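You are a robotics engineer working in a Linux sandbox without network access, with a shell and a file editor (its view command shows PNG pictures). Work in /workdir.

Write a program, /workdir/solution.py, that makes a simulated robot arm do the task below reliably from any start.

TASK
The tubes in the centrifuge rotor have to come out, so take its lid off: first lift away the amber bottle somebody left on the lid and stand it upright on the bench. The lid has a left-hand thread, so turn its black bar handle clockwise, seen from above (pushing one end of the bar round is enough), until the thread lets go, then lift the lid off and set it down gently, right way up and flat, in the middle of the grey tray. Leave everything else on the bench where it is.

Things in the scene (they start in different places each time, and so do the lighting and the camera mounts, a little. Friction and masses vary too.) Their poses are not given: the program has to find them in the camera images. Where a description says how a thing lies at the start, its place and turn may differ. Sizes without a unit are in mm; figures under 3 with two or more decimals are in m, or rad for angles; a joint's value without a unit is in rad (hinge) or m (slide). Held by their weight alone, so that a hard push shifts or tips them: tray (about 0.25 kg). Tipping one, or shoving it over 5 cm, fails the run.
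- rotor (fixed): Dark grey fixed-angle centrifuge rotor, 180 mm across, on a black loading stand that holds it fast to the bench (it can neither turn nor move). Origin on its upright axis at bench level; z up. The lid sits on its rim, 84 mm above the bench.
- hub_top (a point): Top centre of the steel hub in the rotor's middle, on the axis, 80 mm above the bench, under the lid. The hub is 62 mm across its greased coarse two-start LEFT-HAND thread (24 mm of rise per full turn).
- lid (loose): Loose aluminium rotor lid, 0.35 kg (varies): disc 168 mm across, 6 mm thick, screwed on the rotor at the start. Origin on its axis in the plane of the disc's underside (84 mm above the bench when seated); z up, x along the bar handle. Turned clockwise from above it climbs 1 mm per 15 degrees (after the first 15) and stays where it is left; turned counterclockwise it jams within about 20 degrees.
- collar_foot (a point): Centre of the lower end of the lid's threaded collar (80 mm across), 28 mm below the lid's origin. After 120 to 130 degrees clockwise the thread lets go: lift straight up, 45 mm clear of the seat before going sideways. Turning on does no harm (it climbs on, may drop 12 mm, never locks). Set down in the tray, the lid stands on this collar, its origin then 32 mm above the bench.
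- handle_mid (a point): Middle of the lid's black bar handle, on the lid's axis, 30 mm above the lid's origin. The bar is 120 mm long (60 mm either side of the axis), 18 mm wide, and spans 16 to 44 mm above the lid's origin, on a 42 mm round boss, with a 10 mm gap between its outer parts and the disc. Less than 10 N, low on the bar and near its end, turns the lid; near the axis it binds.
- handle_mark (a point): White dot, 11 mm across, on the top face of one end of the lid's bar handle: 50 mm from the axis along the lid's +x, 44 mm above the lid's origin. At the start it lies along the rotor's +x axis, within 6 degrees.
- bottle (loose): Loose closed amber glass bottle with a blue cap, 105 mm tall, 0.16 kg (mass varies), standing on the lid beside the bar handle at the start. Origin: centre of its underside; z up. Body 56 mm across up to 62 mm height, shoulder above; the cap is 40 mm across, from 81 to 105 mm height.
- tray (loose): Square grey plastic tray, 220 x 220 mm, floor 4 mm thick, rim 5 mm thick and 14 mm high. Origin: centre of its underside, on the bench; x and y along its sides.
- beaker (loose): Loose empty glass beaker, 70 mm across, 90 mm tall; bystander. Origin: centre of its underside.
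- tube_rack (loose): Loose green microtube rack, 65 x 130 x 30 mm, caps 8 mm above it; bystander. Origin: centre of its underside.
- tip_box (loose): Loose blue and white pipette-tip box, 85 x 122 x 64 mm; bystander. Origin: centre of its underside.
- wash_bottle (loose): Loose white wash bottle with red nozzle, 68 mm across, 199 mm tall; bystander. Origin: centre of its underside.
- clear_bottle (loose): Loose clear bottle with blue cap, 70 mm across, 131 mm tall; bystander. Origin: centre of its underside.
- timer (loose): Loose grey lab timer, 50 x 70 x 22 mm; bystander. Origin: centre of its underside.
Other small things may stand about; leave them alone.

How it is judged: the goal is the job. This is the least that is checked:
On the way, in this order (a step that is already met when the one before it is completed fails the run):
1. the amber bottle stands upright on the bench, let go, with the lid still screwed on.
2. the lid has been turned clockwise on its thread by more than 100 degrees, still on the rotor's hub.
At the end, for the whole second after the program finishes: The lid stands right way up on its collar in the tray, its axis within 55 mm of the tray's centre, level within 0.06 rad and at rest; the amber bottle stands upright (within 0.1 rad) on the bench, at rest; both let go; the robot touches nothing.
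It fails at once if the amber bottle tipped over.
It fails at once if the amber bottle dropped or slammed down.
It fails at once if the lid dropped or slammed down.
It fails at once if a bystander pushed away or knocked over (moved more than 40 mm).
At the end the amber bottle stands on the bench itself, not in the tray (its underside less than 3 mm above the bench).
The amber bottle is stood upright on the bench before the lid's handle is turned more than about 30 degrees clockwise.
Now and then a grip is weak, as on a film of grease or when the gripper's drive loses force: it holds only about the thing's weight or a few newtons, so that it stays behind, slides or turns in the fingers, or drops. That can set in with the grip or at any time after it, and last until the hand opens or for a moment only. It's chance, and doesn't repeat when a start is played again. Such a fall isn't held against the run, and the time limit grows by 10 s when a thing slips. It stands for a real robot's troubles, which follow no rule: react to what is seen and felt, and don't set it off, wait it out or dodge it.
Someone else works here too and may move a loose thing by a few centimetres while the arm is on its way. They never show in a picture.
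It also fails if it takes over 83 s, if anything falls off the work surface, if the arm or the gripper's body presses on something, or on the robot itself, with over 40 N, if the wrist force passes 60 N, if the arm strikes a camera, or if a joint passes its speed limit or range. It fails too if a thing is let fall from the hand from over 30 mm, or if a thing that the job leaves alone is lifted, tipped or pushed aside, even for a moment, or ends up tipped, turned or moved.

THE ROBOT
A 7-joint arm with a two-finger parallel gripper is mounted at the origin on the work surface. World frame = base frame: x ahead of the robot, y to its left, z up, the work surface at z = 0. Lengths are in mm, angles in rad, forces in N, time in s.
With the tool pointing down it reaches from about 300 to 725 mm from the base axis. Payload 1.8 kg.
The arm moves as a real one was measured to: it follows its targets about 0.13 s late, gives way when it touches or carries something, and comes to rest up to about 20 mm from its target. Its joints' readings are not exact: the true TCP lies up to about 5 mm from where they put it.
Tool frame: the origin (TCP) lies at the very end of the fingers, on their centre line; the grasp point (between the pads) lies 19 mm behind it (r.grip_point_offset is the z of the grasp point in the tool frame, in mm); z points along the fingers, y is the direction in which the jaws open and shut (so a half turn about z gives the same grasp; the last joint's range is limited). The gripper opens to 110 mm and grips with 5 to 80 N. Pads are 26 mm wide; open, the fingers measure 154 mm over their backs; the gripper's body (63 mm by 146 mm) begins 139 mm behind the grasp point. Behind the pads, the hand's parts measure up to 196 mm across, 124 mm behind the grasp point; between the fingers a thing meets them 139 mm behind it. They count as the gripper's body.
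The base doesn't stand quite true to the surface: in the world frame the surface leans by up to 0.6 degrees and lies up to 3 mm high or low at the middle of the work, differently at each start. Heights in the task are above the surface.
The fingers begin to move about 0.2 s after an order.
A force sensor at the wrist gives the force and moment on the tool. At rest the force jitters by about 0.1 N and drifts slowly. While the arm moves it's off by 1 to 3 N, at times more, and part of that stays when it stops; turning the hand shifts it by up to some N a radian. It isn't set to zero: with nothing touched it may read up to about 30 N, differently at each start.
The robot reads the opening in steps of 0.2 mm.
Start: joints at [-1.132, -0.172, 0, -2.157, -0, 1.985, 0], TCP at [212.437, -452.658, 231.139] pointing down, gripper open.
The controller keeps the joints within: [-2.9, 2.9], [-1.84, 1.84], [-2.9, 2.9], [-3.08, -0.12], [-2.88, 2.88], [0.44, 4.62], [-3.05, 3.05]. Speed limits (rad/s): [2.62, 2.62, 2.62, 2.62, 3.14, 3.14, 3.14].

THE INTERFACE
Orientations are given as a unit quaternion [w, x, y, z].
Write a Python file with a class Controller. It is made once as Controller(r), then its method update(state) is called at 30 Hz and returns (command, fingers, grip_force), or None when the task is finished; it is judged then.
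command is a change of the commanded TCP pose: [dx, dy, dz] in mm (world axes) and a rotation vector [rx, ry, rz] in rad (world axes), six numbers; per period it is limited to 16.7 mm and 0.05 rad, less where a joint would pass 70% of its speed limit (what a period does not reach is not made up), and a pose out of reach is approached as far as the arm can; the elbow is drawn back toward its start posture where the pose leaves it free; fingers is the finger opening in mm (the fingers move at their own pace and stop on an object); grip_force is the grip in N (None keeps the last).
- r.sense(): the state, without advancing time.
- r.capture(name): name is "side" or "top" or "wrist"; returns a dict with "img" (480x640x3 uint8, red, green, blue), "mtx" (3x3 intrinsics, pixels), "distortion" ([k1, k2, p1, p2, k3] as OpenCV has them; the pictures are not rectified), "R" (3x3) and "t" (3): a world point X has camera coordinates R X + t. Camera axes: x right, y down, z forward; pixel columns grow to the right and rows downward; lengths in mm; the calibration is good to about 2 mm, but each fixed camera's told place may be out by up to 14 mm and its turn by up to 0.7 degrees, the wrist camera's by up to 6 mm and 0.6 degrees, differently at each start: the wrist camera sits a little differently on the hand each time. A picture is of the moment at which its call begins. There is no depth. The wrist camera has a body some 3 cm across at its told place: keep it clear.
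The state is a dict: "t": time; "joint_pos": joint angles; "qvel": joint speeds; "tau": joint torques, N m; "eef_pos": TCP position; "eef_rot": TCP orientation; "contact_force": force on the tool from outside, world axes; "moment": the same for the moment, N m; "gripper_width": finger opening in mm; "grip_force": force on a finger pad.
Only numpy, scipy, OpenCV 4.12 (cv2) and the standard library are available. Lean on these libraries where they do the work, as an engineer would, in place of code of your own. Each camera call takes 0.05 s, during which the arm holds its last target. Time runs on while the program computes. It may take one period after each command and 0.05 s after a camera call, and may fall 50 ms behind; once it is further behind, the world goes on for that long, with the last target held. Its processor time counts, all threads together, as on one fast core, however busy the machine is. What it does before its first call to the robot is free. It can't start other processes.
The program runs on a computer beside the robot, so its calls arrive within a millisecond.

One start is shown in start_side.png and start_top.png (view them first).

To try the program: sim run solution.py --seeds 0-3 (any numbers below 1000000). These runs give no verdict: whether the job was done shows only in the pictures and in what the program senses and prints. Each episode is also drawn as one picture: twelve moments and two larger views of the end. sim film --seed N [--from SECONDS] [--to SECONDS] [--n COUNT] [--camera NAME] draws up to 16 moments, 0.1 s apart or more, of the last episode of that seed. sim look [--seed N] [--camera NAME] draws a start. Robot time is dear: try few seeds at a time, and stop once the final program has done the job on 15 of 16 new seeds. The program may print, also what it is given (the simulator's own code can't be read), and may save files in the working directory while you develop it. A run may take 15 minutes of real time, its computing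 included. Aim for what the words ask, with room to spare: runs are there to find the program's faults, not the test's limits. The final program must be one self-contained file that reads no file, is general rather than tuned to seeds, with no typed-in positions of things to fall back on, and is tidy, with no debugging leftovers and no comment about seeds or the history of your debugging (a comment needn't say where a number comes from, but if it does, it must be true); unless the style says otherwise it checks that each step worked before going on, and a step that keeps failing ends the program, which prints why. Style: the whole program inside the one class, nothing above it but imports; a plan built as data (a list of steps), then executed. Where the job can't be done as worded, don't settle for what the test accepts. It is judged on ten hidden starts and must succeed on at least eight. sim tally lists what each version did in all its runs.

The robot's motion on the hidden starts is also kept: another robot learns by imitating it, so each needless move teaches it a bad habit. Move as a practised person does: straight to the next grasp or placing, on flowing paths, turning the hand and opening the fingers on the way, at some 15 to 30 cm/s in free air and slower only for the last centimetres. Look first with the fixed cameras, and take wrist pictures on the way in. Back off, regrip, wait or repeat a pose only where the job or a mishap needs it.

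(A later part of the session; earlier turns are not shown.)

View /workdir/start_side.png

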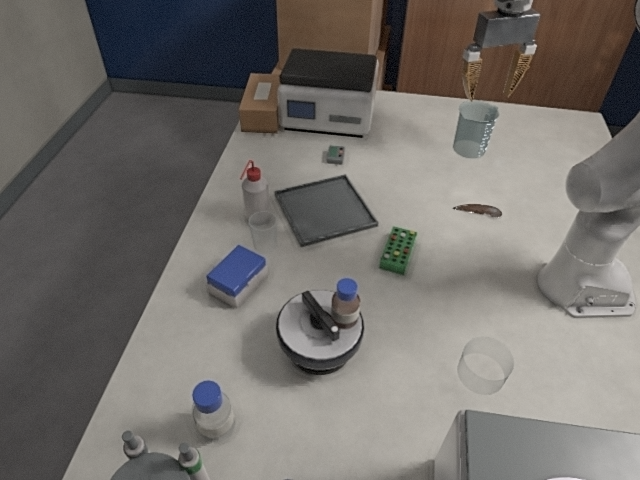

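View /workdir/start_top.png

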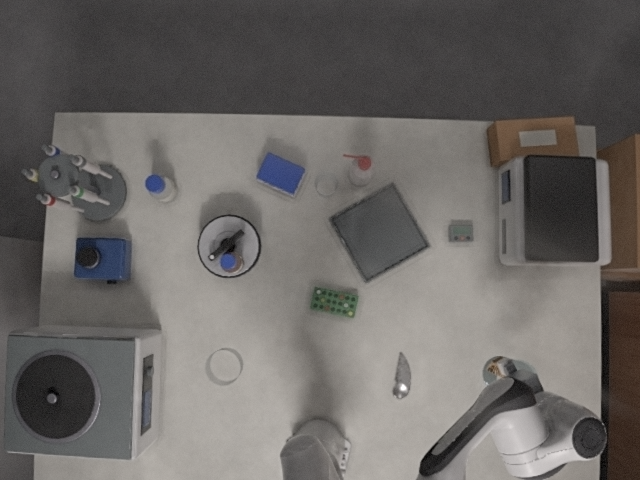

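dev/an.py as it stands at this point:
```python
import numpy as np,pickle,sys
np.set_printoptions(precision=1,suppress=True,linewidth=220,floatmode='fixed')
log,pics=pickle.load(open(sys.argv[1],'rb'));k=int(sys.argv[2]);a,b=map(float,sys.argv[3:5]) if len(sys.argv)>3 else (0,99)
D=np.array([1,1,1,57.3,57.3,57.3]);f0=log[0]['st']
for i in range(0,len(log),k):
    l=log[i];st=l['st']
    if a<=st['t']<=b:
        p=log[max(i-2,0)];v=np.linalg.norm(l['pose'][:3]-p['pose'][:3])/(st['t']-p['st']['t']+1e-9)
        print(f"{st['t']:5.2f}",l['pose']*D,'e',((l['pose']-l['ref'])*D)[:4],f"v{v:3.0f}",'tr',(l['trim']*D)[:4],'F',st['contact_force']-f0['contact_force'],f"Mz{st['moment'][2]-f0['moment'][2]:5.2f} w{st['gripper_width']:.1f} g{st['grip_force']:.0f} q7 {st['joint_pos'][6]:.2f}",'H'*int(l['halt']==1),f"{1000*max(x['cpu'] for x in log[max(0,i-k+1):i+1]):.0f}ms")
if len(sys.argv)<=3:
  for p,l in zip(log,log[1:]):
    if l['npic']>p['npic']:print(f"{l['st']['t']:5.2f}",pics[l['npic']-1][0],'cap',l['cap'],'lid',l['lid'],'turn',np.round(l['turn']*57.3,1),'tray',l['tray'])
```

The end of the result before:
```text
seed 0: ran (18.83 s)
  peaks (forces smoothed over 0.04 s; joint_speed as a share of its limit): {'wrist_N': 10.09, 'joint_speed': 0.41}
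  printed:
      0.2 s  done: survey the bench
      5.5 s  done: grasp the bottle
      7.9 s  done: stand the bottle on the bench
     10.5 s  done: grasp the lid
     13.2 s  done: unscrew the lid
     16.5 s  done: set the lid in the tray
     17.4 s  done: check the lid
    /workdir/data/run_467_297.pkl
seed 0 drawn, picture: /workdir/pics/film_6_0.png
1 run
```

```bash
cd /workdir; python3 dev/an.py data/run_467_297.pkl 4
```

View /workdir/pics/film_6_0.png

```text
 0.00 [ 212.4 -452.6  230.5  -64.9    0.1   -0.0] e [ 0.0  0.0 -0.0  0.0] v  0 tr [-0.0 -0.0  0.0 -0.0] F [0.0 0.0 0.0] Mz 0.00 w110.6 g0 q7 0.00  110ms
 0.28 [ 212.4 -452.6  230.5  -64.9    0.1   -0.0] e [-1.4 -3.4 -0.2 -1.2] v  0 tr [-0.0  0.0  0.0 -0.0] F [ 0.1 -0.2  0.1] Mz 0.00 w110.6 g0 q7 0.00  0ms
 0.42 [ 213.3 -451.9  230.2  -64.2    0.1   -0.0] e [ -5.6 -15.0  -1.1  -5.0] v 15 tr [-0.1  0.1  0.1 -0.0] F [-1.0 -0.4  0.2] Mz-0.00 w110.2 g0 q7 -0.01  0ms
 0.55 [ 218.0 -446.6  228.1  -60.8    0.4   -0.0] e [ -9.5 -31.0  -4.3  -9.3] v 73 tr [-0.4  2.1  1.1 -0.0] F [-0.9 -1.0 -1.0] Mz-0.00 w110.0 g0 q7 -0.06  1ms
 0.68 [ 227.6 -430.7  227.1  -54.0    0.6   -0.1] e [-10.4 -41.0  -6.5 -11.9] v164 tr [-1.5  6.1  3.5  0.0] F [-1.7 -1.2 -0.4] Mz-0.01 w110.0 g0 q7 -0.14  0ms
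 0.82 [ 238.4 -402.9  231.5  -45.2    0.6   -0.2] e [-10.2 -39.2  -3.3 -12.4] v242 tr [-3.2 10.1  5.2  0.2] F [-1.6 -0.8  0.2] Mz-0.03 w110.0 g0 q7 -0.25  0ms
 0.95 [ 247.3 -371.2  237.8  -35.6    0.3   -0.3] e [-11.8 -33.4   1.6 -12.2] v249 tr [-4.5 11.4  4.4  0.4] F [-0.8 -0.5 -0.2] Mz-0.05 w110.0 g0 q7 -0.36  0ms
 1.08 [ 255.0 -343.0  239.3  -26.1   -0.1   -0.3] e [-14.7 -31.2   1.9 -12.1] v210 tr [-4.4 10.6  2.3  0.5] F [-1.2  1.4  0.8] Mz-0.07 w110.0 g0 q7 -0.48  2ms
 1.22 [ 264.5 -318.2  236.8  -16.8    0.1   -0.1] e [-15.7 -32.4  -1.9 -12.2] v200 tr [-3.3 10.0  1.6  0.6] F [-0.4  0.2 -1.0] Mz-0.10 w110.0 g0 q7 -0.60  1ms
 1.35 [ 277.4 -293.5  235.7   -7.4    0.3    0.2] e [-13.3 -33.5  -4.2 -12.1] v213 tr [-2.8 10.0  2.7  0.7] F [-1.2  0.2 -1.9] Mz-0.12 w110.0 g0 q7 -0.70  2ms
 1.48 [ 290.1 -267.5  238.2    2.1    0.3    0.3] e [-11.2 -33.6  -3.0 -12.0] v218 tr [-3.7 10.3  3.8  0.8] F [-0.3 -0.2  0.4] Mz-0.14 w110.0 g0 q7 -0.80  1ms
 1.62 [ 299.9 -240.9  241.7   11.5    0.1    0.2] e [-11.8 -32.9  -0.7 -12.0] v213 tr [-4.7 10.4  3.7  0.8] F [-1.3  0.1  0.7] Mz-0.17 w110.0 g0 q7 -0.90  0ms
 1.75 [ 308.7 -214.4  243.5   20.9   -0.0    0.0] e [-13.6 -32.3  -0.2 -12.0] v210 tr [-5.0 10.0  3.0  0.8] F [-1.2  0.1 -0.3] Mz-0.18 w110.0 g0 q7 -1.00  0ms
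 1.88 [ 318.7 -188.1  243.7   30.3   -0.0   -0.0] e [-14.1 -32.0  -1.3 -12.0] v211 tr [-4.7  9.5  2.5  0.9] F [-0.8 -1.0 -0.4] Mz-0.20 w110.0 g0 q7 -1.10  0ms
 2.02 [ 330.0 -162.4  243.9   39.6    0.0    0.1] e [-13.3 -32.2  -2.3 -12.0] v211 tr [-4.5  9.0  2.7  0.9] F [-0.9 -1.2  0.3] Mz-0.21 w110.0 g0 q7 -1.19  0ms
 2.15 [ 340.9 -136.7  243.9   49.0   -0.0    0.2] e [-13.0 -32.4  -3.6 -12.0] v209 tr [-4.8  8.6  3.5  0.9] F [-1.5 -0.6 -0.6] Mz-0.23 w110.0 g0 q7 -1.28  2ms
 2.28 [ 350.4 -110.6  244.1   58.4   -0.0    0.1] e [-14.0 -32.3  -4.7 -12.0] v209 tr [-4.7  8.2  5.0  1.0] F [-0.2 -0.5  0.0] Mz-0.24 w110.0 g0 q7 -1.37  3ms
 2.42 [359.6 -84.5 246.8  67.8  -0.0  -0.1] e [-15.3 -32.1  -3.2 -12.0] v209 tr [-3.9  7.7  6.3  1.0] F [-0.6 -1.2 -0.5] Mz-0.25 w110.0 g0 q7 -1.47  1ms
 2.55 [368.7 -58.7 251.8  77.2   0.1  -0.6] e [-16.8 -32.3   0.5 -12.0] v208 tr [-2.4  7.3  5.9  1.0] F [-1.3 -1.5  0.1] Mz-0.24 w110.0 g0 q7 -1.56  2ms
 2.68 [378.3 -33.3 254.6  86.6   0.3  -0.7] e [-17.8 -32.8   2.1 -12.0] v205 tr [-0.3  7.0  4.1  1.0] F [-1.4 -1.5 -0.4] Mz-0.24 w110.0 g0 q7 -1.65  0ms
 2.82 [389.0  -7.8 253.9  95.9   0.2  -0.1] e [-17.7 -33.2   0.1 -12.0] v209 tr [2.0 7.0 2.7 1.0] F [-0.5 -1.5 -0.2] Mz-0.24 w110.0 g0 q7 -1.75  0ms
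 2.95 [400.8  18.0 252.8 105.3  -0.1   0.5] e [-16.3 -33.4  -2.3 -12.0] v214 tr [3.9 7.1 2.7 1.0] F [ 0.2 -1.8  0.2] Mz-0.24 w110.0 g0 q7 -1.85  0ms
 3.08 [412.9  44.3 253.7 114.7  -0.3   0.6] e [-14.7 -33.1  -2.6 -12.0] v219 tr [4.9 7.2 3.2 1.1] F [ 0.6 -0.7  0.5] Mz-0.23 w110.0 g0 q7 -1.95  0ms
 3.22 [423.9  71.0 256.1 124.0  -0.4   0.3] e [-14.3 -32.3  -1.5 -12.0] v217 tr [5.4 7.0 3.4 1.1] F [-0.5 -2.9  0.7] Mz-0.21 w110.0 g0 q7 -2.05  1ms
 3.35 [433.1  97.9 258.4 133.4  -0.4  -0.0] e [-15.7 -31.4  -0.4 -12.0] v213 tr [6.3 6.3 3.0 1.1] F [-0.6 -3.1  0.3] Mz-0.19 w105.1 g0 q7 -2.16  0ms
 3.48 [446.9 134.6 260.0 146.1  -0.6  -0.4] e [-12.4 -20.6  -0.1  -8.7] v376 tr [7.9 4.9 2.2 1.2] F [-0.1 -0.9 -0.4] Mz-0.18 w75.1 g0 q7 -2.27  34ms
 3.67 [456.8 155.0 259.5 153.5  -0.6  -0.4] e [ -8.2 -22.7  -4.9 -10.7] v155 tr [9.3 3.9 2.2 1.7] F [ 0.1 -1.9 -0.8] Mz-0.16 w72.0 g0 q7 -2.40  0ms
 3.85 [468.7 180.2 261.7 163.8  -0.1  -0.5] e [ -5.4 -22.5  -2.8  -9.8] v 82 tr [8.0 2.5 3.5 1.7] F [ 1.4 -1.8 -0.1] Mz-0.13 w72.0 g0 q7 -2.53  26ms
 3.98 [475.6 205.7 265.6 174.8   0.4  -0.4] e [ -7.2 -19.3   7.4  -7.0] v267 tr [6.5 1.8 4.0 1.8] F [-0.4 -1.9  1.0] Mz-0.09 w72.0 g0 q7 -2.63  36ms
 4.17 [480.0 223.3 262.7 180.9   0.3  -0.1] e [ -9.9 -18.2  18.5  -6.8] v133 tr [7.5 2.2 2.2 2.1] F [-0.1 -2.7  1.0] Mz-0.07 w72.0 g0 q7 -2.74  1ms
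 4.35 [488.1 241.7 244.2 187.6  -0.6   0.1] e [-4.9 -7.9 22.8 -3.2] v 89 tr [8.9 1.8 1.1 2.0] F [ 0.6 -1.5 -0.4] Mz-0.07 w72.0 g0 q7 -2.82  38ms
 4.48 [498.4 251.8 218.4 191.0  -0.4  -0.1] e [ 5.4  1.7 17.6 -0.0] v281 tr [7.5 1.4 1.6 2.0] F [ 1.2 -0.3 -0.4] Mz-0.05 w72.0 g0 q7 -2.86  41ms
 4.67 [498.1 253.0 202.6 191.5  -0.5  -0.1] e [5.3 3.1 8.6 0.4] v111 tr [ 4.6 -0.1  1.0  1.8] F [ 1.2 -1.7 -0.8] Mz-0.06 w72.0 g0 q7 -2.87 H 0ms
 4.80 [495.1 251.9 191.2 191.5  -0.6  -0.0] e [2.4 2.0 1.9 0.5] v 77 tr [ 2.8 -1.4  2.1  1.6] F [ 0.2 -1.5 -1.1] Mz-0.06 w72.0 g0 q7 -2.87  2ms
 4.93 [494.6 251.8 186.9 191.6  -0.4  -0.0] e [2.0 2.0 6.9 0.6] v 23 tr [ 1.8 -2.3  4.8  1.3] F [ 0.9 -0.8 -0.2] Mz-0.05 w72.0 g0 q7 -2.87  0ms
 5.07 [494.9 252.1 184.2 191.6  -0.1  -0.1] e [2.3 2.2 8.8 0.6] v 25 tr [ 0.7 -3.5  5.1  0.9] F [ 0.8 -1.5  0.1] Mz-0.05 w72.0 g0 q7 -2.87  2ms
 5.20 [493.5 250.8 177.9 191.6  -0.1  -0.0] e [0.9 1.0 2.7 0.6] v 55 tr [-0.2 -4.3  3.7  0.6] F [ 0.5 -1.8 -0.5] Mz-0.06 w72.0 g0 q7 -2.87  1ms
 5.33 [491.7 249.3 172.9 191.6  -0.2   0.0] e [-0.9 -0.5 -2.2  0.5] v 31 tr [-0.0 -4.3  4.2  0.3] F [ 0.5 -1.4 -0.8] Mz-0.05 w72.0 g0 q7 -2.87  2ms
 5.47 [491.9 249.4 173.1 191.5  -0.1   0.0] e [-0.7 -0.5 -2.1  0.5] v  9 tr [ 0.5 -4.0  5.4  0.1] F [ 0.6 -1.2 -0.1] Mz-0.06 w46.0 g0 q7 -2.87  2ms
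 5.60 [492.1 249.6 173.7 191.4  -0.0   0.0] e [-0.5 -0.3 -6.2  0.3] v  3 tr [ 0.7 -3.8  6.3 -0.2] F [ 0.5 -1.4 -1.6] Mz-0.05 w37.2 g35 q7 -2.87  6ms
 5.73 [492.4 249.7 174.7 191.3   0.1   0.0] e [  4.4   1.9 -17.3   0.3] v 15 tr [ 0.9 -3.7  7.3 -0.3] F [ 1.0 -1.5 -1.7] Mz-0.04 w37.2 g35 q7 -2.86  0ms
 5.87 [492.0 248.7 181.8 191.2   0.4   0.1] e [ 20.3   8.1 -16.3   0.3] v 70 tr [ 0.5 -3.6 10.4 -0.4] F [ 1.7 -1.4 -2.2] Mz-0.05 w37.2 g35 q7 -2.86  1ms
 6.00 [484.1 243.6 195.6 191.2   0.2   0.5] e [41.0 15.7 -2.8  0.3] v141 tr [-1.9 -3.6 12.8 -0.6] F [ 2.9 -0.1 -0.4] Mz-0.05 w37.2 g35 q7 -2.86  2ms
 6.13 [465.1 234.0 205.2 191.2   0.3   0.9] e [54.9 20.7  6.9  0.3] v200 tr [-7.8 -4.4 10.5 -0.7] F [ 2.4 -0.6  0.2] Mz-0.03 w37.2 g35 q7 -2.86  2ms
 6.27 [426.1 218.8 203.1 190.7  -0.4   0.9] e [48.8 20.1  4.8 -0.0] v347 tr [-13.3  -5.6   7.2  -0.7] F [-0.1 -1.6 -1.2] Mz-0.06 w37.2 g35 q7 -2.86  0ms
 6.40 [383.5 199.8 199.1 190.4  -0.8   1.0] e [34.9 13.8  6.6 -0.3] v339 tr [-13.4  -4.9   6.2  -0.6] F [-0.5 -1.4 -2.6] Mz-0.06 w37.2 g35 q7 -2.86  0ms
 6.53 [351.2 184.4 196.9 190.2  -0.2   0.8] e [21.5  6.8 19.2 -0.5] v242 tr [-11.2  -2.6   5.7  -0.3] F [-1.6 -2.7 -0.4] Mz-0.05 w37.2 g35 q7 -2.87  0ms
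 6.67 [330.2 175.3 187.6 190.3   0.6   0.3] e [11.4  2.5 34.3 -0.3] v178 tr [-9.1 -0.2  3.5 -0.1] F [ 0.5 -2.2  0.1] Mz-0.05 w37.2 g35 q7 -2.87  1ms
 6.80 [318.0 170.7 164.1 190.5   0.8   0.1] e [ 1.7 -1.0 40.4 -0.2] v218 tr [-7.3  1.7  1.3  0.1] F [ 0.1 -1.6 -1.2] Mz-0.05 w37.2 g35 q7 -2.87  1ms
 6.93 [311.6 167.9 133.8 190.6   0.8   0.1] e [-4.7 -3.7 31.5 -0.1] v230 tr [-5.3  3.4 -0.1  0.1] F [-0.1 -1.4 -1.1] Mz-0.05 w37.2 g35 q7 -2.87  0ms
 7.07 [310.4 167.5 108.0 190.6   0.5   0.0] e [-5.9 -4.2 18.3 -0.0] v179 tr [-2.1  5.7 -0.9  0.2] F [-0.3 -1.7 -1.9] Mz-0.05 w37.2 g35 q7 -2.87  0ms
 7.20 [313.2 169.6  90.5 190.6   0.1  -0.0] e [-3.2 -2.1  5.5 -0.0] v120 tr [ 0.2  7.3 -0.5  0.2] F [ 0.8 -0.9 -2.1] Mz-0.06 w37.2 g35 q7 -2.87  1ms
 7.33 [314.7 171.0  81.8 190.6  -0.3  -0.1] e [-1.6 -0.6  0.1 -0.0] v 43 tr [1.4 7.9 1.5 0.2] F [ 1.8 -1.0 -1.7] Mz-0.06 w37.2 g35 q7 -2.87  0ms
 7.47 [316.5 172.5  82.9 190.7  -0.1  -0.2] e [0.1 0.9 4.5 0.0] v  7 tr [1.4 7.6 2.2 0.2] F [ 0.6 -1.6 -1.4] Mz-0.05 w37.2 g35 q7 -2.87  1ms
 7.60 [316.5 172.9  82.2 190.7   0.0  -0.2] e [0.1 1.3 7.1 0.1] v 10 tr [1.4 7.0 1.1 0.2] F [ 0.7 -1.2 -1.2] Mz-0.06 w37.2 g35 q7 -2.87  1ms
 7.73 [317.6 173.6  81.9 190.7   0.3  -0.3] e [1.3 1.9 0.2 0.1] v  3 tr [0.9 6.1 1.0 0.1] F [ 0.3 -1.1  1.8] Mz-0.06 w37.2 g35 q7 -2.87  0ms
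 7.87 [317.7 173.6  81.9 190.7   0.2  -0.4] e [1.4 1.9 0.2 0.0] v  1 tr [0.1 5.1 0.9 0.1] F [ 1.2 -1.1  0.7] Mz-0.05 w41.9 g0 q7 -2.87  1ms
 8.00 [317.6 173.7  81.9 190.7   0.2  -0.4] e [ 1.3  2.0 -2.1  0.0] v  1 tr [-0.5  4.1  0.8  0.1] F [ 0.8 -1.1  0.0] Mz-0.06 w69.5 g0 q7 -2.87  3ms
 8.13 [316.8 173.4  81.8 190.7   0.1  -0.4] e [  0.5   1.8 -16.3   0.1] v 11 tr [-1.0  3.0  0.9  0.0] F [ 0.7 -1.4 -0.5] Mz-0.06 w71.8 g0 q7 -2.87  2ms
 8.27 [314.5 172.7  85.4 190.7  -0.6  -0.2] e [ -1.8   1.1 -39.1   0.0] v 49 tr [-0.5  2.3  3.4  0.0] F [ 0.5 -1.3 -2.1] Mz-0.06 w72.0 g0 q7 -2.87  2ms
 8.40 [316.1 174.3 106.1 190.7  -1.1  -0.2] e [ -1.5   1.6 -44.6   0.0] v197 tr [ 0.2  1.4  8.6 -0.0] F [ 0.8 -1.6 -1.2] Mz-0.06 w72.0 g0 q7 -2.87  0ms
 8.53 [320.6 176.7 142.0 190.8  -0.3  -0.4] e [ -5.6  -3.2 -26.8   0.1] v284 tr [-1.2 -0.8 12.0 -0.0] F [ 1.0 -0.4 -0.2] Mz-0.06 w52.2 g0 q7 -2.87  1ms
 8.67 [324.0 179.1 173.1 191.0   0.9  -0.6] e [-20.7 -16.2  -7.6   0.1] v208 tr [-2.6 -2.6  9.2 -0.2] F [-0.2 -2.7  1.1] Mz-0.04 w50.1 g0 q7 -2.87  0ms
 8.85 [335.8 189.4 189.4 190.9   1.7  -0.7] e [-35.9 -28.5   4.3  -0.0] v114 tr [ 1.2 -0.3  3.6 -0.3] F [-1.9 -2.2 -0.5] Mz-0.04 w50.1 g0 q7 -2.86  17ms
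 9.03 [367.5 214.8 192.9 191.1   1.0  -0.5] e [-31.8 -26.1   7.0  -0.1] v252 tr [ 5.5  2.8 -1.5 -0.3] F [ 0.9 -1.8  3.1] Mz-0.05 w50.1 g0 q7 -2.84  19ms
 9.17 [394.1 236.4 186.4 191.2  -0.2  -0.2] e [-32.4 -27.2   3.2  -0.1] v266 tr [ 7.3  4.2 -3.3 -0.3] F [ 1.1 -1.7 -0.4] Mz-0.06 w50.1 g0 q7 -2.82  1ms
 9.35 [425.6 263.1 176.3 191.4  -1.0   0.1] e [-21.7 -17.9   1.8  -0.9] v194 tr [ 7.4  4.3 -0.2 -0.4] F [ 1.6 -1.0 -1.2] Mz-0.06 w50.1 g0 q7 -2.80  19ms
 9.53 [447.5 281.5 173.6 192.1  -0.6   0.1] e [-11.0  -8.9  13.9  -0.4] v146 tr [ 7.3  4.1  2.0 -0.4] F [ 1.6 -0.6 -0.1] Mz-0.05 w50.1 g0 q7 -2.80  21ms
 9.67 [457.2 289.5 166.4 192.5  -0.3   0.0] e [-3.9 -3.2 26.7  0.3] v118 tr [ 7.9  4.3  0.3 -0.3] F [ 1.0 -1.5  2.3] Mz-0.05 w50.1 g0 q7 -2.79  1ms
 9.85 [463.1 294.6 141.2 192.4  -0.5   0.1] e [ 2.1  1.8 15.4  0.3] v143 tr [ 7.1  3.6 -1.4 -0.4] F [ 0.8 -1.0  0.3] Mz-0.05 w50.1 g0 q7 -2.79  17ms
 9.98 [464.9 295.9 124.9 192.1  -0.6   0.1] e [4.0 3.1 8.5 0.1] v113 tr [ 5.3  2.1  0.1 -0.4] F [ 0.4 -0.4 -1.4] Mz-0.06 w50.1 g0 q7 -2.78  1ms
10.12 [463.1 295.0 116.1 192.1  -0.5   0.1] e [2.2 2.2 5.1 0.1] v 55 tr [ 3.7  0.7  2.1 -0.4] F [ 1.4 -1.2 -0.8] Mz-0.05 w50.1 g0 q7 -2.78  0ms
10.25 [461.9 294.7 111.8 192.1  -0.3   0.1] e [1.0 1.9 1.2 0.1] v 27 tr [ 3.0 -0.4  2.5 -0.5] F [ 0.0 -1.1  0.0] Mz-0.05 w50.1 g0 q7 -2.78  0ms
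10.38 [461.6 294.2 109.7 192.0  -0.2   0.0] e [ 0.7  1.4 -0.9  0.0] v 13 tr [ 2.5 -1.3  2.7 -0.5] F [ 0.4 -1.2 -0.2] Mz-0.05 w50.1 g0 q7 -2.78  1ms
10.52 [463.0 294.2 110.8 192.1   0.1   0.0] e [2.1 1.4 0.2 0.0] v 29 tr [ 2.3 -1.5  2.5 -0.5] F [ 0.7  1.7 -1.7] Mz-0.10 w15.5 g70 q7 -2.78  0ms
10.65 [462.7 293.8 110.4 192.0   0.1   0.1] e [ 1.8  1.0 -0.3  2.0] v  1 tr [ 2.3 -1.5  2.0 -0.5] F [ 0.3 -1.3  2.7] Mz 0.03 w15.5 g70 q7 -2.77  0ms
10.78 [462.8 293.7 110.4 190.5   0.1   0.1] e [ 1.9  0.9 -0.7  5.8] v  1 tr [ 2.3 -1.6  2.0 -0.3] F [-0.6 -1.9  3.1] Mz 0.05 w15.5 g70 q7 -2.75  0ms
10.92 [462.8 293.6 110.4 186.3   0.1   0.2] e [ 2.0  0.8 -1.2  9.8] v  1 tr [ 2.3 -1.8  1.9 -0.2] F [ 0.4 -1.9  2.8] Mz 0.04 w15.5 g70 q7 -2.68  0ms
11.05 [462.8 293.6 110.4 179.3   0.2   0.2] e [ 1.9  0.9 -1.8 11.4] v  1 tr [ 2.3 -1.9  1.9 -0.3] F [ 0.5 -1.6  3.1] Mz 0.02 w15.5 g70 q7 -2.55  0ms
11.18 [462.8 293.8 110.6 170.7   0.2   0.2] e [ 2.0  1.0 -2.2 11.6] v  4 tr [ 2.2 -2.3  1.9 -0.5] F [-1.2 -2.1  3.1] Mz-0.00 w15.5 g70 q7 -2.40  0ms
11.32 [462.1 292.6 111.2 161.8   0.2   0.3] e [ 1.3 -0.2 -2.2 11.4] v 14 tr [ 1.8 -2.7  1.9 -0.7] F [-2.4 -2.7  4.1] Mz-0.05 w15.5 g70 q7 -2.25  0ms
11.45 [461.4 292.7 111.7 153.1   0.2   0.3] e [ 0.5 -0.1 -2.2 11.3] v  7 tr [ 1.4 -3.1  1.9 -0.9] F [-1.4 -2.7  2.9] Mz-0.06 w15.5 g70 q7 -2.09  1ms
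11.58 [461.2 292.2 112.4 144.4   0.3   0.4] e [ 0.4 -0.6 -2.2 11.3] v  6 tr [ 1.0 -3.3  1.9 -1.0] F [-2.2 -1.6  3.5] Mz-0.07 w15.5 g70 q7 -1.94  0ms
11.72 [461.0 292.1 112.9 135.7   0.4   0.4] e [ 0.1 -0.7 -2.2 11.3] v  5 tr [ 0.5 -3.6  1.9 -1.1] F [-2.2 -2.3  4.0] Mz-0.09 w15.5 g70 q7 -1.79  1ms
11.85 [460.8 291.8 113.6 127.0   0.4   0.5] e [-0.1 -1.0 -2.1 11.3] v  6 tr [-0.2 -3.9  1.9 -1.2] F [-3.1 -1.7  4.5] Mz-0.10 w15.5 g70 q7 -1.64  0ms
11.98 [460.5 291.6 114.2 118.3   0.5   0.5] e [-0.4 -1.2 -2.0 11.3] v  6 tr [-0.8 -3.9  1.9 -1.3] F [-2.4 -1.2  4.0] Mz-0.12 w15.5 g70 q7 -1.49  0ms
12.12 [460.1 291.3 114.9 109.7   0.7   0.4] e [-0.8 -1.5 -1.9 11.3] v  7 tr [-1.6 -3.9  1.9 -1.4] F [-3.0 -0.8  4.4] Mz-0.15 w15.5 g70 q7 -1.34  0ms
12.25 [459.8 291.2 115.5 100.9   0.7   0.4] e [-1.0 -1.6 -1.9 11.2] v  6 tr [-2.5 -3.9  1.9 -1.5] F [-3.2  0.3  3.6] Mz-0.17 w15.5 g70 q7 -1.18  0ms
12.38 [459.3 291.4 116.1  92.2   0.7   0.3] e [-1.6 -1.4 -1.9 11.2] v  7 tr [-3.4 -3.9  1.9 -1.6] F [-3.6  0.2  3.5] Mz-0.17 w15.5 g70 q7 -1.04  1ms
12.52 [459.2 291.5 116.7  83.5   0.6   0.3] e [-1.7 -1.3 -1.9 11.1] v  6 tr [-4.6 -3.9  1.8 -1.6] F [-3.3  0.6  2.9] Mz-0.18 w15.5 g70 q7 -0.88  1ms
12.65 [458.7 291.9 117.3  74.8   0.6   0.3] e [-2.2 -0.9 -1.9 11.1] v  7 tr [-5.6 -3.9  1.8 -1.7] F [-2.9  0.1  3.5] Mz-0.18 w15.5 g70 q7 -0.74  1ms
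12.78 [458.6 292.1 117.8  66.1   0.5   0.3] e [-2.3 -0.7 -1.9 10.2] v  7 tr [-6.7 -3.9  1.8 -1.7] F [-3.7  0.3  3.2] Mz-0.19 w15.5 g70 q7 -0.59  1ms
12.92 [458.3 292.4 118.3  58.2   0.5   0.3] e [-2.5 -0.4 -1.7  7.9] v  5 tr [-7.7 -3.9  1.8 -1.8] F [-3.1 -0.1  2.4] Mz-0.18 w15.5 g70 q7 -0.45  1ms
13.05 [458.5 292.5 118.7  51.8   0.5   0.2] e [-2.4 -0.3 -1.5  4.8] v  3 tr [-8.5 -3.9  1.7 -2.0] F [-2.8 -0.0  2.7] Mz-0.18 w15.5 g70 q7 -0.34  0ms
13.18 [458.5 292.6 119.0  47.8   0.5   0.3] e [-2.4 -0.2 -1.3  1.8] v  2 tr [-9.2 -3.9  1.7 -2.1] F [-2.8  0.5  2.7] Mz-0.18 w15.5 g70 q7 -0.27  2ms
13.37 [458.6 292.5 119.2  45.8   0.4   0.2] e [ 0.0 -0.0 -4.6 -0.2] v  1 tr [-6.8 -3.7  2.9 -2.0] F [-2.6  0.2  1.9] Mz-0.19 w15.5 g70 q7 -0.24  13ms
13.50 [458.7 292.2 119.6  45.6   0.4   0.2] e [  0.1  -0.4 -21.3  -0.4] v  7 tr [-6.9 -3.6  3.1 -1.8] F [-1.1 -0.2 -3.0] Mz-0.23 w15.5 g70 q7 -0.23  0ms
13.63 [458.6 291.1 124.2  45.5   0.5   0.2] e [  0.0  -1.3 -35.9  -0.5] v 55 tr [-6.9 -3.0  7.0 -1.5] F [-0.1  0.2 -6.8] Mz-0.24 w15.5 g70 q7 -0.23  0ms
13.77 [457.1 290.4 143.8  45.5   0.7   0.3] e [ -2.5   5.7 -27.3  -0.5] v176 tr [-6.6 -2.0 13.9 -1.3] F [-1.5 -1.0 -3.9] Mz-0.24 w15.5 g70 q7 -0.23  1ms
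13.90 [457.1 288.1 170.6  45.3   0.3   0.3] e [-5.4 25.8 -6.1 -0.7] v197 tr [-5.4 -1.3 15.9 -0.9] F [-2.0 -0.3 -1.7] Mz-0.22 w15.5 g70 q7 -0.23  1ms
14.03 [460.4 275.6 185.0  45.3  -0.4   0.2] e [-6.5 47.4  8.4 -0.7] v148 tr [-4.7 -3.3 11.8 -0.5] F [-2.6  2.0 -0.6] Mz-0.23 w15.5 g70 q7 -0.26  0ms
14.17 [465.2 242.4 180.0  45.5   0.3   0.5] e [-6.3 49.9  4.6 -0.5] v299 tr [-4.5 -6.3  8.5 -0.2] F [-1.4  1.6 -2.3] Mz-0.24 w15.5 g70 q7 -0.32  0ms
14.30 [471.1 197.5 170.2  45.4   1.1   0.7] e [-5.1 40.6 -4.0 -0.6] v345 tr [-4.5 -5.6  9.9  0.1] F [-0.4 -1.2 -4.8] Mz-0.24 w15.5 g70 q7 -0.39  0ms
14.48 [476.7 151.2 171.8  45.4   0.5   0.5] e [-4.2 28.8 -1.4 -0.6] v117 tr [-5.2 -2.5 12.8  0.5] F [-0.9 -2.1 -3.7] Mz-0.24 w15.5 g70 q7 -0.47  14ms
14.62 [477.0 129.8 176.9  45.9  -0.0   0.3] e [-8.5 42.0  4.9 -0.1] v168 tr [-4.3 -1.4 11.9  0.7] F [-1.8 -0.4 -2.9] Mz-0.23 w15.5 g70 q7 -0.52  2ms
14.75 [482.7  88.2 174.0  46.0  -0.2   0.2] e [-7.5 35.6  3.1  0.0] v440 tr [-2.2 -3.0  9.9  0.7] F [-1.9  0.3 -2.9] Mz-0.22 w15.5 g70 q7 -0.57  17ms
14.93 [486.6  53.7 170.9  45.8  -0.1   0.2] e [-8.3 38.6  1.1 -0.2] v253 tr [-0.4 -3.9  9.6  0.7] F [-1.3 -1.2 -4.6] Mz-0.24 w15.5 g70 q7 -0.66  2ms
15.07 [490.1  22.6 170.7  45.9  -0.3   0.1] e [-9.5 43.8  2.1 -0.1] v225 tr [ 1.2 -1.0  9.5  0.8] F [-1.1 -0.8 -3.2] Mz-0.23 w15.5 g70 q7 -0.73  0ms
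15.25 [493.5 -16.9 169.9  46.0  -0.6   0.0] e [-10.7  38.6   6.0   0.0] v123 tr [ 4.5 -3.6  8.7  0.8] F [-1.3 -0.2 -3.8] Mz-0.23 w15.5 g70 q7 -0.81  35ms
15.38 [498.2 -48.1 167.4  46.1  -0.5  -0.1] e [-9.9 37.2 16.0  0.1] v252 tr [ 7.5 -4.8  7.9  0.8] F [-1.2 -1.7 -2.8] Mz-0.23 w15.5 g70 q7 -0.87  0ms
15.52 [506.7 -90.6 153.0  46.2   0.3  -0.7] e [-3.9 13.6 20.9  0.2] v428 tr [ 9.2 -3.5  6.3  0.7] F [-1.8 -2.0 -2.3] Mz-0.23 w15.5 g70 q7 -0.93  8ms
15.70 [ 509.6 -106.6  134.5   46.2    0.6   -0.4] e [-4.2  6.1 28.7  0.1] v170 tr [10.0 -1.6  5.0  0.6] F [-1.6 -1.7 -3.3] Mz-0.23 w15.5 g70 q7 -0.99  2ms
15.83 [ 514.3 -113.4  113.2   46.1    0.4   -0.2] e [-0.3 -0.2 31.0  0.1] v173 tr [9.7 0.0 6.1 0.5] F [-0.3 -1.3 -3.3] Mz-0.23 w15.5 g70 q7 -1.02  2ms
15.97 [ 517.5 -115.8   90.5   46.1    0.4   -0.2] e [ 2.7 -2.6 23.1  0.1] v175 tr [8.4 1.3 4.9 0.5] F [-0.4 -1.0 -4.1] Mz-0.23 w15.5 g70 q7 -1.04  0ms
16.10 [ 516.2 -113.9   68.3   46.1    0.5   -0.0] e [ 1.4 -0.7  7.1  0.1] v159 tr [7.1 2.1 4.9 0.4] F [-0.3 -0.9 -4.9] Mz-0.23 w15.5 g70 q7 -1.05  1ms
16.23 [ 514.0 -113.2   56.6   46.1    0.6    0.2] e [-0.9  0.0  0.0  0.1] v 61 tr [7.3 2.1 6.7 0.3] F [-4.5 -1.4  5.7] Mz-0.23 w15.5 g70 q7 -1.05  0ms
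16.37 [ 517.1 -114.1   57.2   46.1    0.1   -0.1] e [ 2.3 -0.9  0.6  0.0] v 24 tr [6.7 2.4 6.5 0.3] F [-0.7 -1.5 -3.5] Mz-0.23 w15.5 g70 q7 -1.06  1ms
16.50 [ 516.8 -114.5   56.5   46.0   -0.0   -0.1] e [ 2.0 -1.3 -0.1 -0.0] v  6 tr [5.5 3.0 6.4 0.3] F [-1.0 -1.0 -0.0] Mz-0.23 w29.9 g0 q7 -1.06  1ms
16.63 [ 517.5 -113.5   56.4   46.1   -0.1   -0.1] e [ 2.6 -0.2 -4.8  0.1] v 10 tr [4.2 3.4 6.5 0.3] F [-1.1 -1.0 -0.2] Mz-0.24 w48.7 g0 q7 -1.06  1ms
16.77 [ 518.4 -112.5   57.7   46.1   -0.3   -0.1] e [  3.5   0.7 -20.7   0.1] v 21 tr [2.6 3.2 6.7 0.2] F [-1.4 -1.0 -0.9] Mz-0.23 w49.9 g0 q7 -1.06  2ms
16.90 [ 518.8 -111.4   66.7   46.1   -0.7   -0.0] e [  3.9   1.9 -39.3   0.1] v 91 tr [0.3 2.6 8.8 0.2] F [-0.3 -0.9 -2.0] Mz-0.23 w50.1 g0 q7 -1.06  0ms
17.03 [ 517.7 -110.3   91.7   46.5   -0.7    0.4] e [  2.8   2.9 -36.5   0.5] v220 tr [-1.2  1.1 12.5  0.0] F [-1.5 -1.3 -0.1] Mz-0.24 w50.1 g0 q7 -1.06  1ms
17.17 [ 518.8 -111.3  126.0   46.4   -0.8   -0.0] e [  3.9   1.9 -15.7   0.4] v256 tr [-3.2 -0.1 13.1 -0.2] F [-0.7 -0.7  2.0] Mz-0.23 w50.1 g0 q7 -1.04  0ms
17.30 [ 516.5 -111.2  148.7   46.2   -1.0   -0.3] e [1.7 2.0 2.4 0.2] v134 tr [-4.7 -1.1  8.7 -0.4] F [-2.0 -0.9  2.2] Mz-0.23 w50.1 g0 q7 -1.03  1ms
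 3.48 wrist cap [492.7 250.2 199.6] lid [461.3 292.3  88.6] turn 191.0 tray [ 512.3 -119.7]
 3.73 wrist cap [493.1 250.5 199.8] lid [461.4 292.3  88.8] turn 191.0 tray [ 512.4 -119.7]
 3.98 wrist cap [493.7 250.5 200.1] lid [461.5 292.3  89.1] turn 191.5 tray [ 512.5 -119.7]
 4.23 wrist cap [492.9 250.0 200.3] lid [461.5 292.3  89.3] turn 192.0 tray [ 512.5 -119.7]
 4.48 wrist cap [492.6 249.9 200.2] lid [461.3 292.7  89.2] turn 191.5 tray [ 512.3 -119.3]
 8.70 wrist cap [317.6 173.6 110.2] lid [461.3 292.7  89.2] turn 191.5 tray [ 512.3 -119.3]
 8.95 wrist cap [317.6 173.6 110.2] lid [461.3 292.7  89.2] turn 191.5 tray [ 512.3 -119.3]
 9.20 wrist cap [317.6 173.6 110.2] lid [461.1 292.6  90.0] turn 193.0 tray [ 512.1 -119.4]
 9.45 wrist cap [317.6 173.6 110.2] lid [461.0 292.8  89.8] turn 192.0 tray [ 512.0 -119.2]
 9.70 wrist cap [317.6 173.6 110.2] lid [460.9 292.8  89.6] turn 192.0 tray [ 511.9 -119.2]
13.22 top cap [317.6 173.6 110.2] lid [460.9 292.8  89.6] turn 47.2 tray [ 511.9 -116.2]
14.37 side cap [317.6 173.6 110.2] lid [460.9 292.8  89.6] turn 47.2 tray [ 511.9 -113.2]
14.75 side cap [317.6 173.6 110.2] lid [460.9 292.8  89.6] turn 47.2 tray [ 511.9 -116.2]
15.13 side cap [317.6 173.6 110.2] lid [460.9 292.8  89.6] turn 47.2 tray [ 511.9 -113.2]
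15.52 side cap [317.6 173.6 110.2] lid [460.9 292.8  89.6] turn 47.2 tray [ 514.9 -113.2]
17.33 wrist cap [317.6 173.6 110.2] lid [460.9 292.8  89.6] turn 47.2 tray [ 514.9 -113.2]
```

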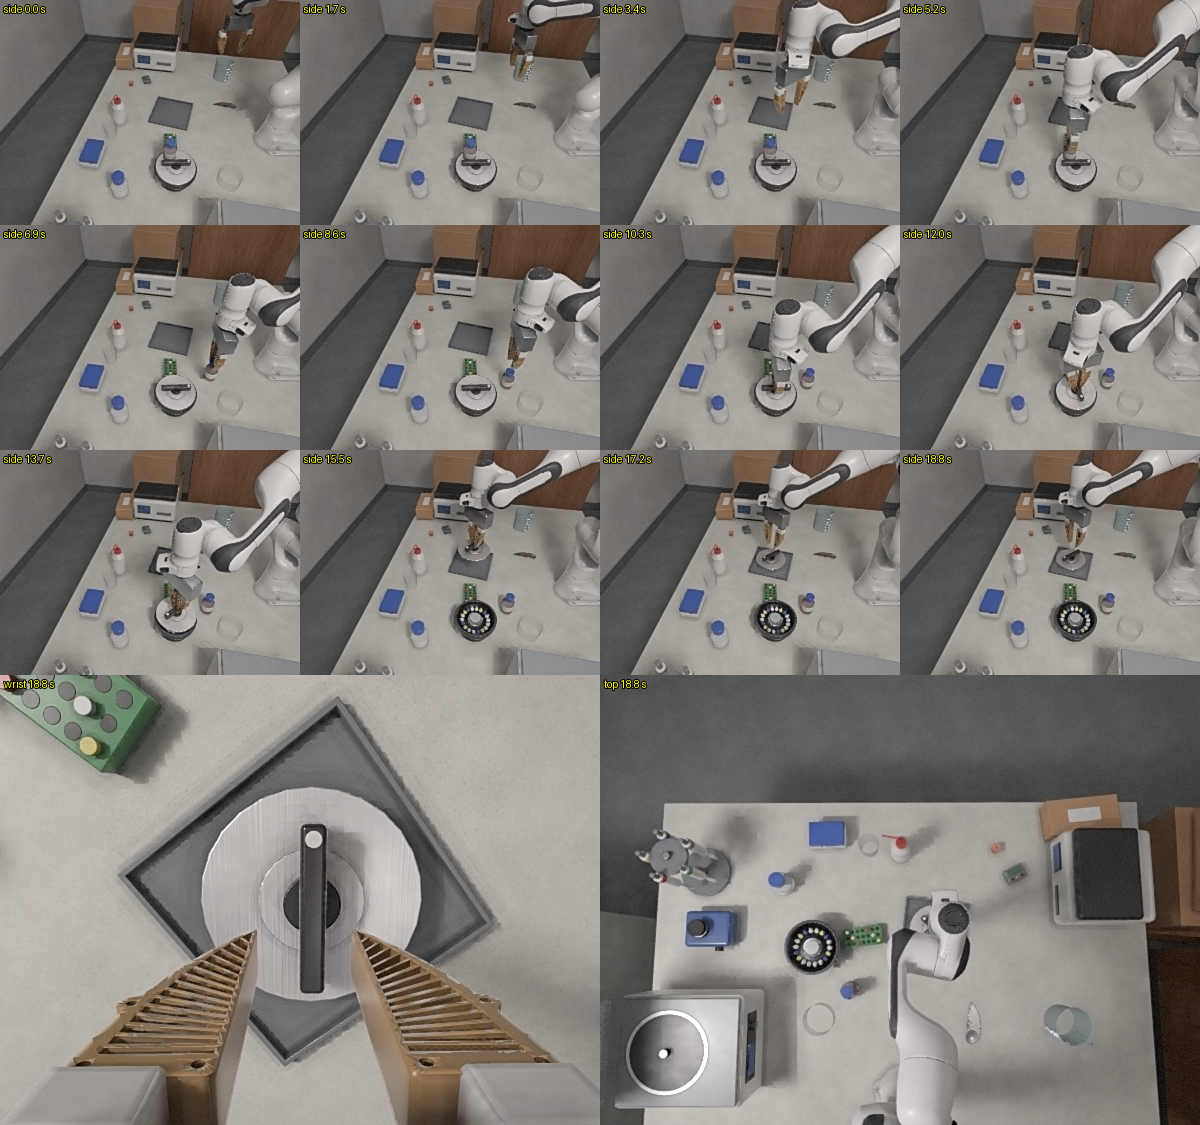

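```bash
cd /workdir; cat > dev/ident.py <<'E'
import numpy as np,pickle,glob,sys
from scipy.spatial.transform import Rotation as Rot
from scipy import signal,optimize
np.set_printoptions(precision=3,suppress=True,linewidth=200)
DH=[(0,333,0),(0,0,-np.pi/2),(0,316,np.pi/2),(82.5,0,np.pi/2),(-82.5,384,-np.pi/2),(0,0,np.pi/2),(88,0,np.pi/2)]
def fk(q,L):
    T=np.eye(4);zs=[];ps=[]
    for (a,d,al),t in zip(DH,q):
        c,s,ca,sa=np.cos(t),np.sin(t),np.cos(al),np.sin(al)
        T=T@np.array([[c,-s,0,a],[s*ca,c*ca,-sa,-d*sa],[s*sa,c*sa,ca,d*ca],[0,0,0,1]]);zs.append(T[:3,2]);ps.append(T[:3,3])
    p=T[:3,3]+L*T[:3,2];zs=np.array(zs)
    return p,T[:3,:3],np.r_[np.cross(zs,p-np.array(ps)).T,zs.T]
if __name__=='__main__':
  log,_=pickle.load(open('data/run_467_297.pkl','rb'))
  st=log[0]['st'];p,R,J=fk(st['joint_pos'],0);L=(st['eef_pos']-p)@R[:,2];print(L)
  for l in log[::60]:
    st=l['st'];print(fk(st['joint_pos'],L)[0]-st['eef_pos'],st['joint_pos'])
  data=[]
  t=np.array([l['st']['t'] for l in log]);ts=np.r_[t[1:]-1/30,t[-1]]
  data.append((t,np.array([l['st']['eef_pos'] for l in log]),ts,np.array([l['sent'][:3] for l in log]),np.array([fk(l['st']['joint_pos'],L)[2][:3]@l['st']['qvel'] for l in log])))
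  for f in glob.glob('data/p1*'):
    lg,_=pickle.load(open(f,'rb'));t=np.array([l[0]['t'] for l in lg]);ts=np.r_[t[1:]-1/30,t[-1]]
    data.append((t,np.array([l[0]['eef_pos'] for l in lg]),ts,np.array([l[1][:3] for l in lg]),np.array([fk(l[0]['joint_pos'],L)[2][:3]@l[0]['qvel'] for l in lg])))
  for ax in range(3):
   for d in (0,.017,.033,.05,.067,.1):
    A=[];b=[]
    for t,x,ts,u,v in data:
        m=~((t>10.3)&(t<13.8))
        A.append(np.c_[np.gradient(v[:,ax],t),v[:,ax],np.tanh(v[:,ax]/10),np.ones(len(t))][m]);b.append((np.interp(t-d,ts,u[:,ax])-x[:,ax])[m])
    A=np.vstack(A);b=np.concatenate(b);c=np.linalg.lstsq(A,b)[0];print(ax,d,c*[1000,1,1,1],(A@c-b).std())
E
python3 dev/ident.py
```

```text
348.29999999999984
[-0. -0.  0.] [-1.132 -0.17   0.    -2.157 -0.     1.985  0.   ]
[-0. -0.  0.] [-0.479 -0.6    0.082 -2.503  0.05   1.902 -1.283]
[ 0. -0.  0.] [ 0.267 -0.035  0.189 -1.965  0.009  1.921 -2.821]
[ 0. -0.  0.] [ 0.358 -0.338  0.122 -2.4    0.031  2.046 -2.864]
[ 0. -0.  0.] [ 0.424 -0.443  0.076 -2.753  0.056  2.294 -2.872]
[ 0. -0.  0.] [ 0.489  0.093  0.079 -2.17  -0.013  2.263 -2.774]
[ 0. -0.  0.] [ 0.574  0.081 -0.005 -2.163 -0.003  2.233 -0.735]
[ 0. -0.  0.] [ 0.406 -0.155 -0.194 -2.283 -0.03   2.131 -0.573]
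[-0. -0.  0.] [ 0.026  0.115 -0.243 -2.276  0.055  2.393 -1.059]
0 0 [17.26   0.183 -0.374  2.341] 5.60297564462632
0 0.017 [15.278  0.168 -0.391  2.289] 5.49364108900938
0 0.033 [13.413  0.154 -0.407  2.239] 5.430330573869697
0 0.05 [11.371  0.138 -0.409  2.197] 5.3873667488496055
0 0.067 [ 9.333  0.122 -0.41   2.156] 5.37394328836635
0 0.1 [ 5.749  0.091 -0.401  2.103] 5.372934221633355
1 0 [20.774  0.182  0.687  0.877] 4.141807329131797
1 0.017 [18.887  0.166  0.599  0.851] 3.8768411846835042
1 0.033 [17.11   0.151  0.515  0.826] 3.6900727925565877
1 0.05 [15.191  0.135  0.446  0.809] 3.5722231388654566
1 0.067 [13.274  0.119  0.377  0.792] 3.5097503631722082
1 0.1 [9.722 0.087 0.311 0.744] 3.509621412458531
2 0 [19.577  0.166  0.261  3.218] 3.8157771463216927
2 0.017 [17.611  0.158 -0.011  3.275] 3.4708109721182576
2 0.033 [15.76   0.15  -0.266  3.329] 3.2308520880941245
2 0.05 [13.701  0.14  -0.43   3.375] 3.0728428985090894
2 0.067 [11.642  0.129 -0.59   3.421] 3.0014562929731046
2 0.1 [ 7.85   0.106 -0.745  3.473] 3.0188501389972435
```

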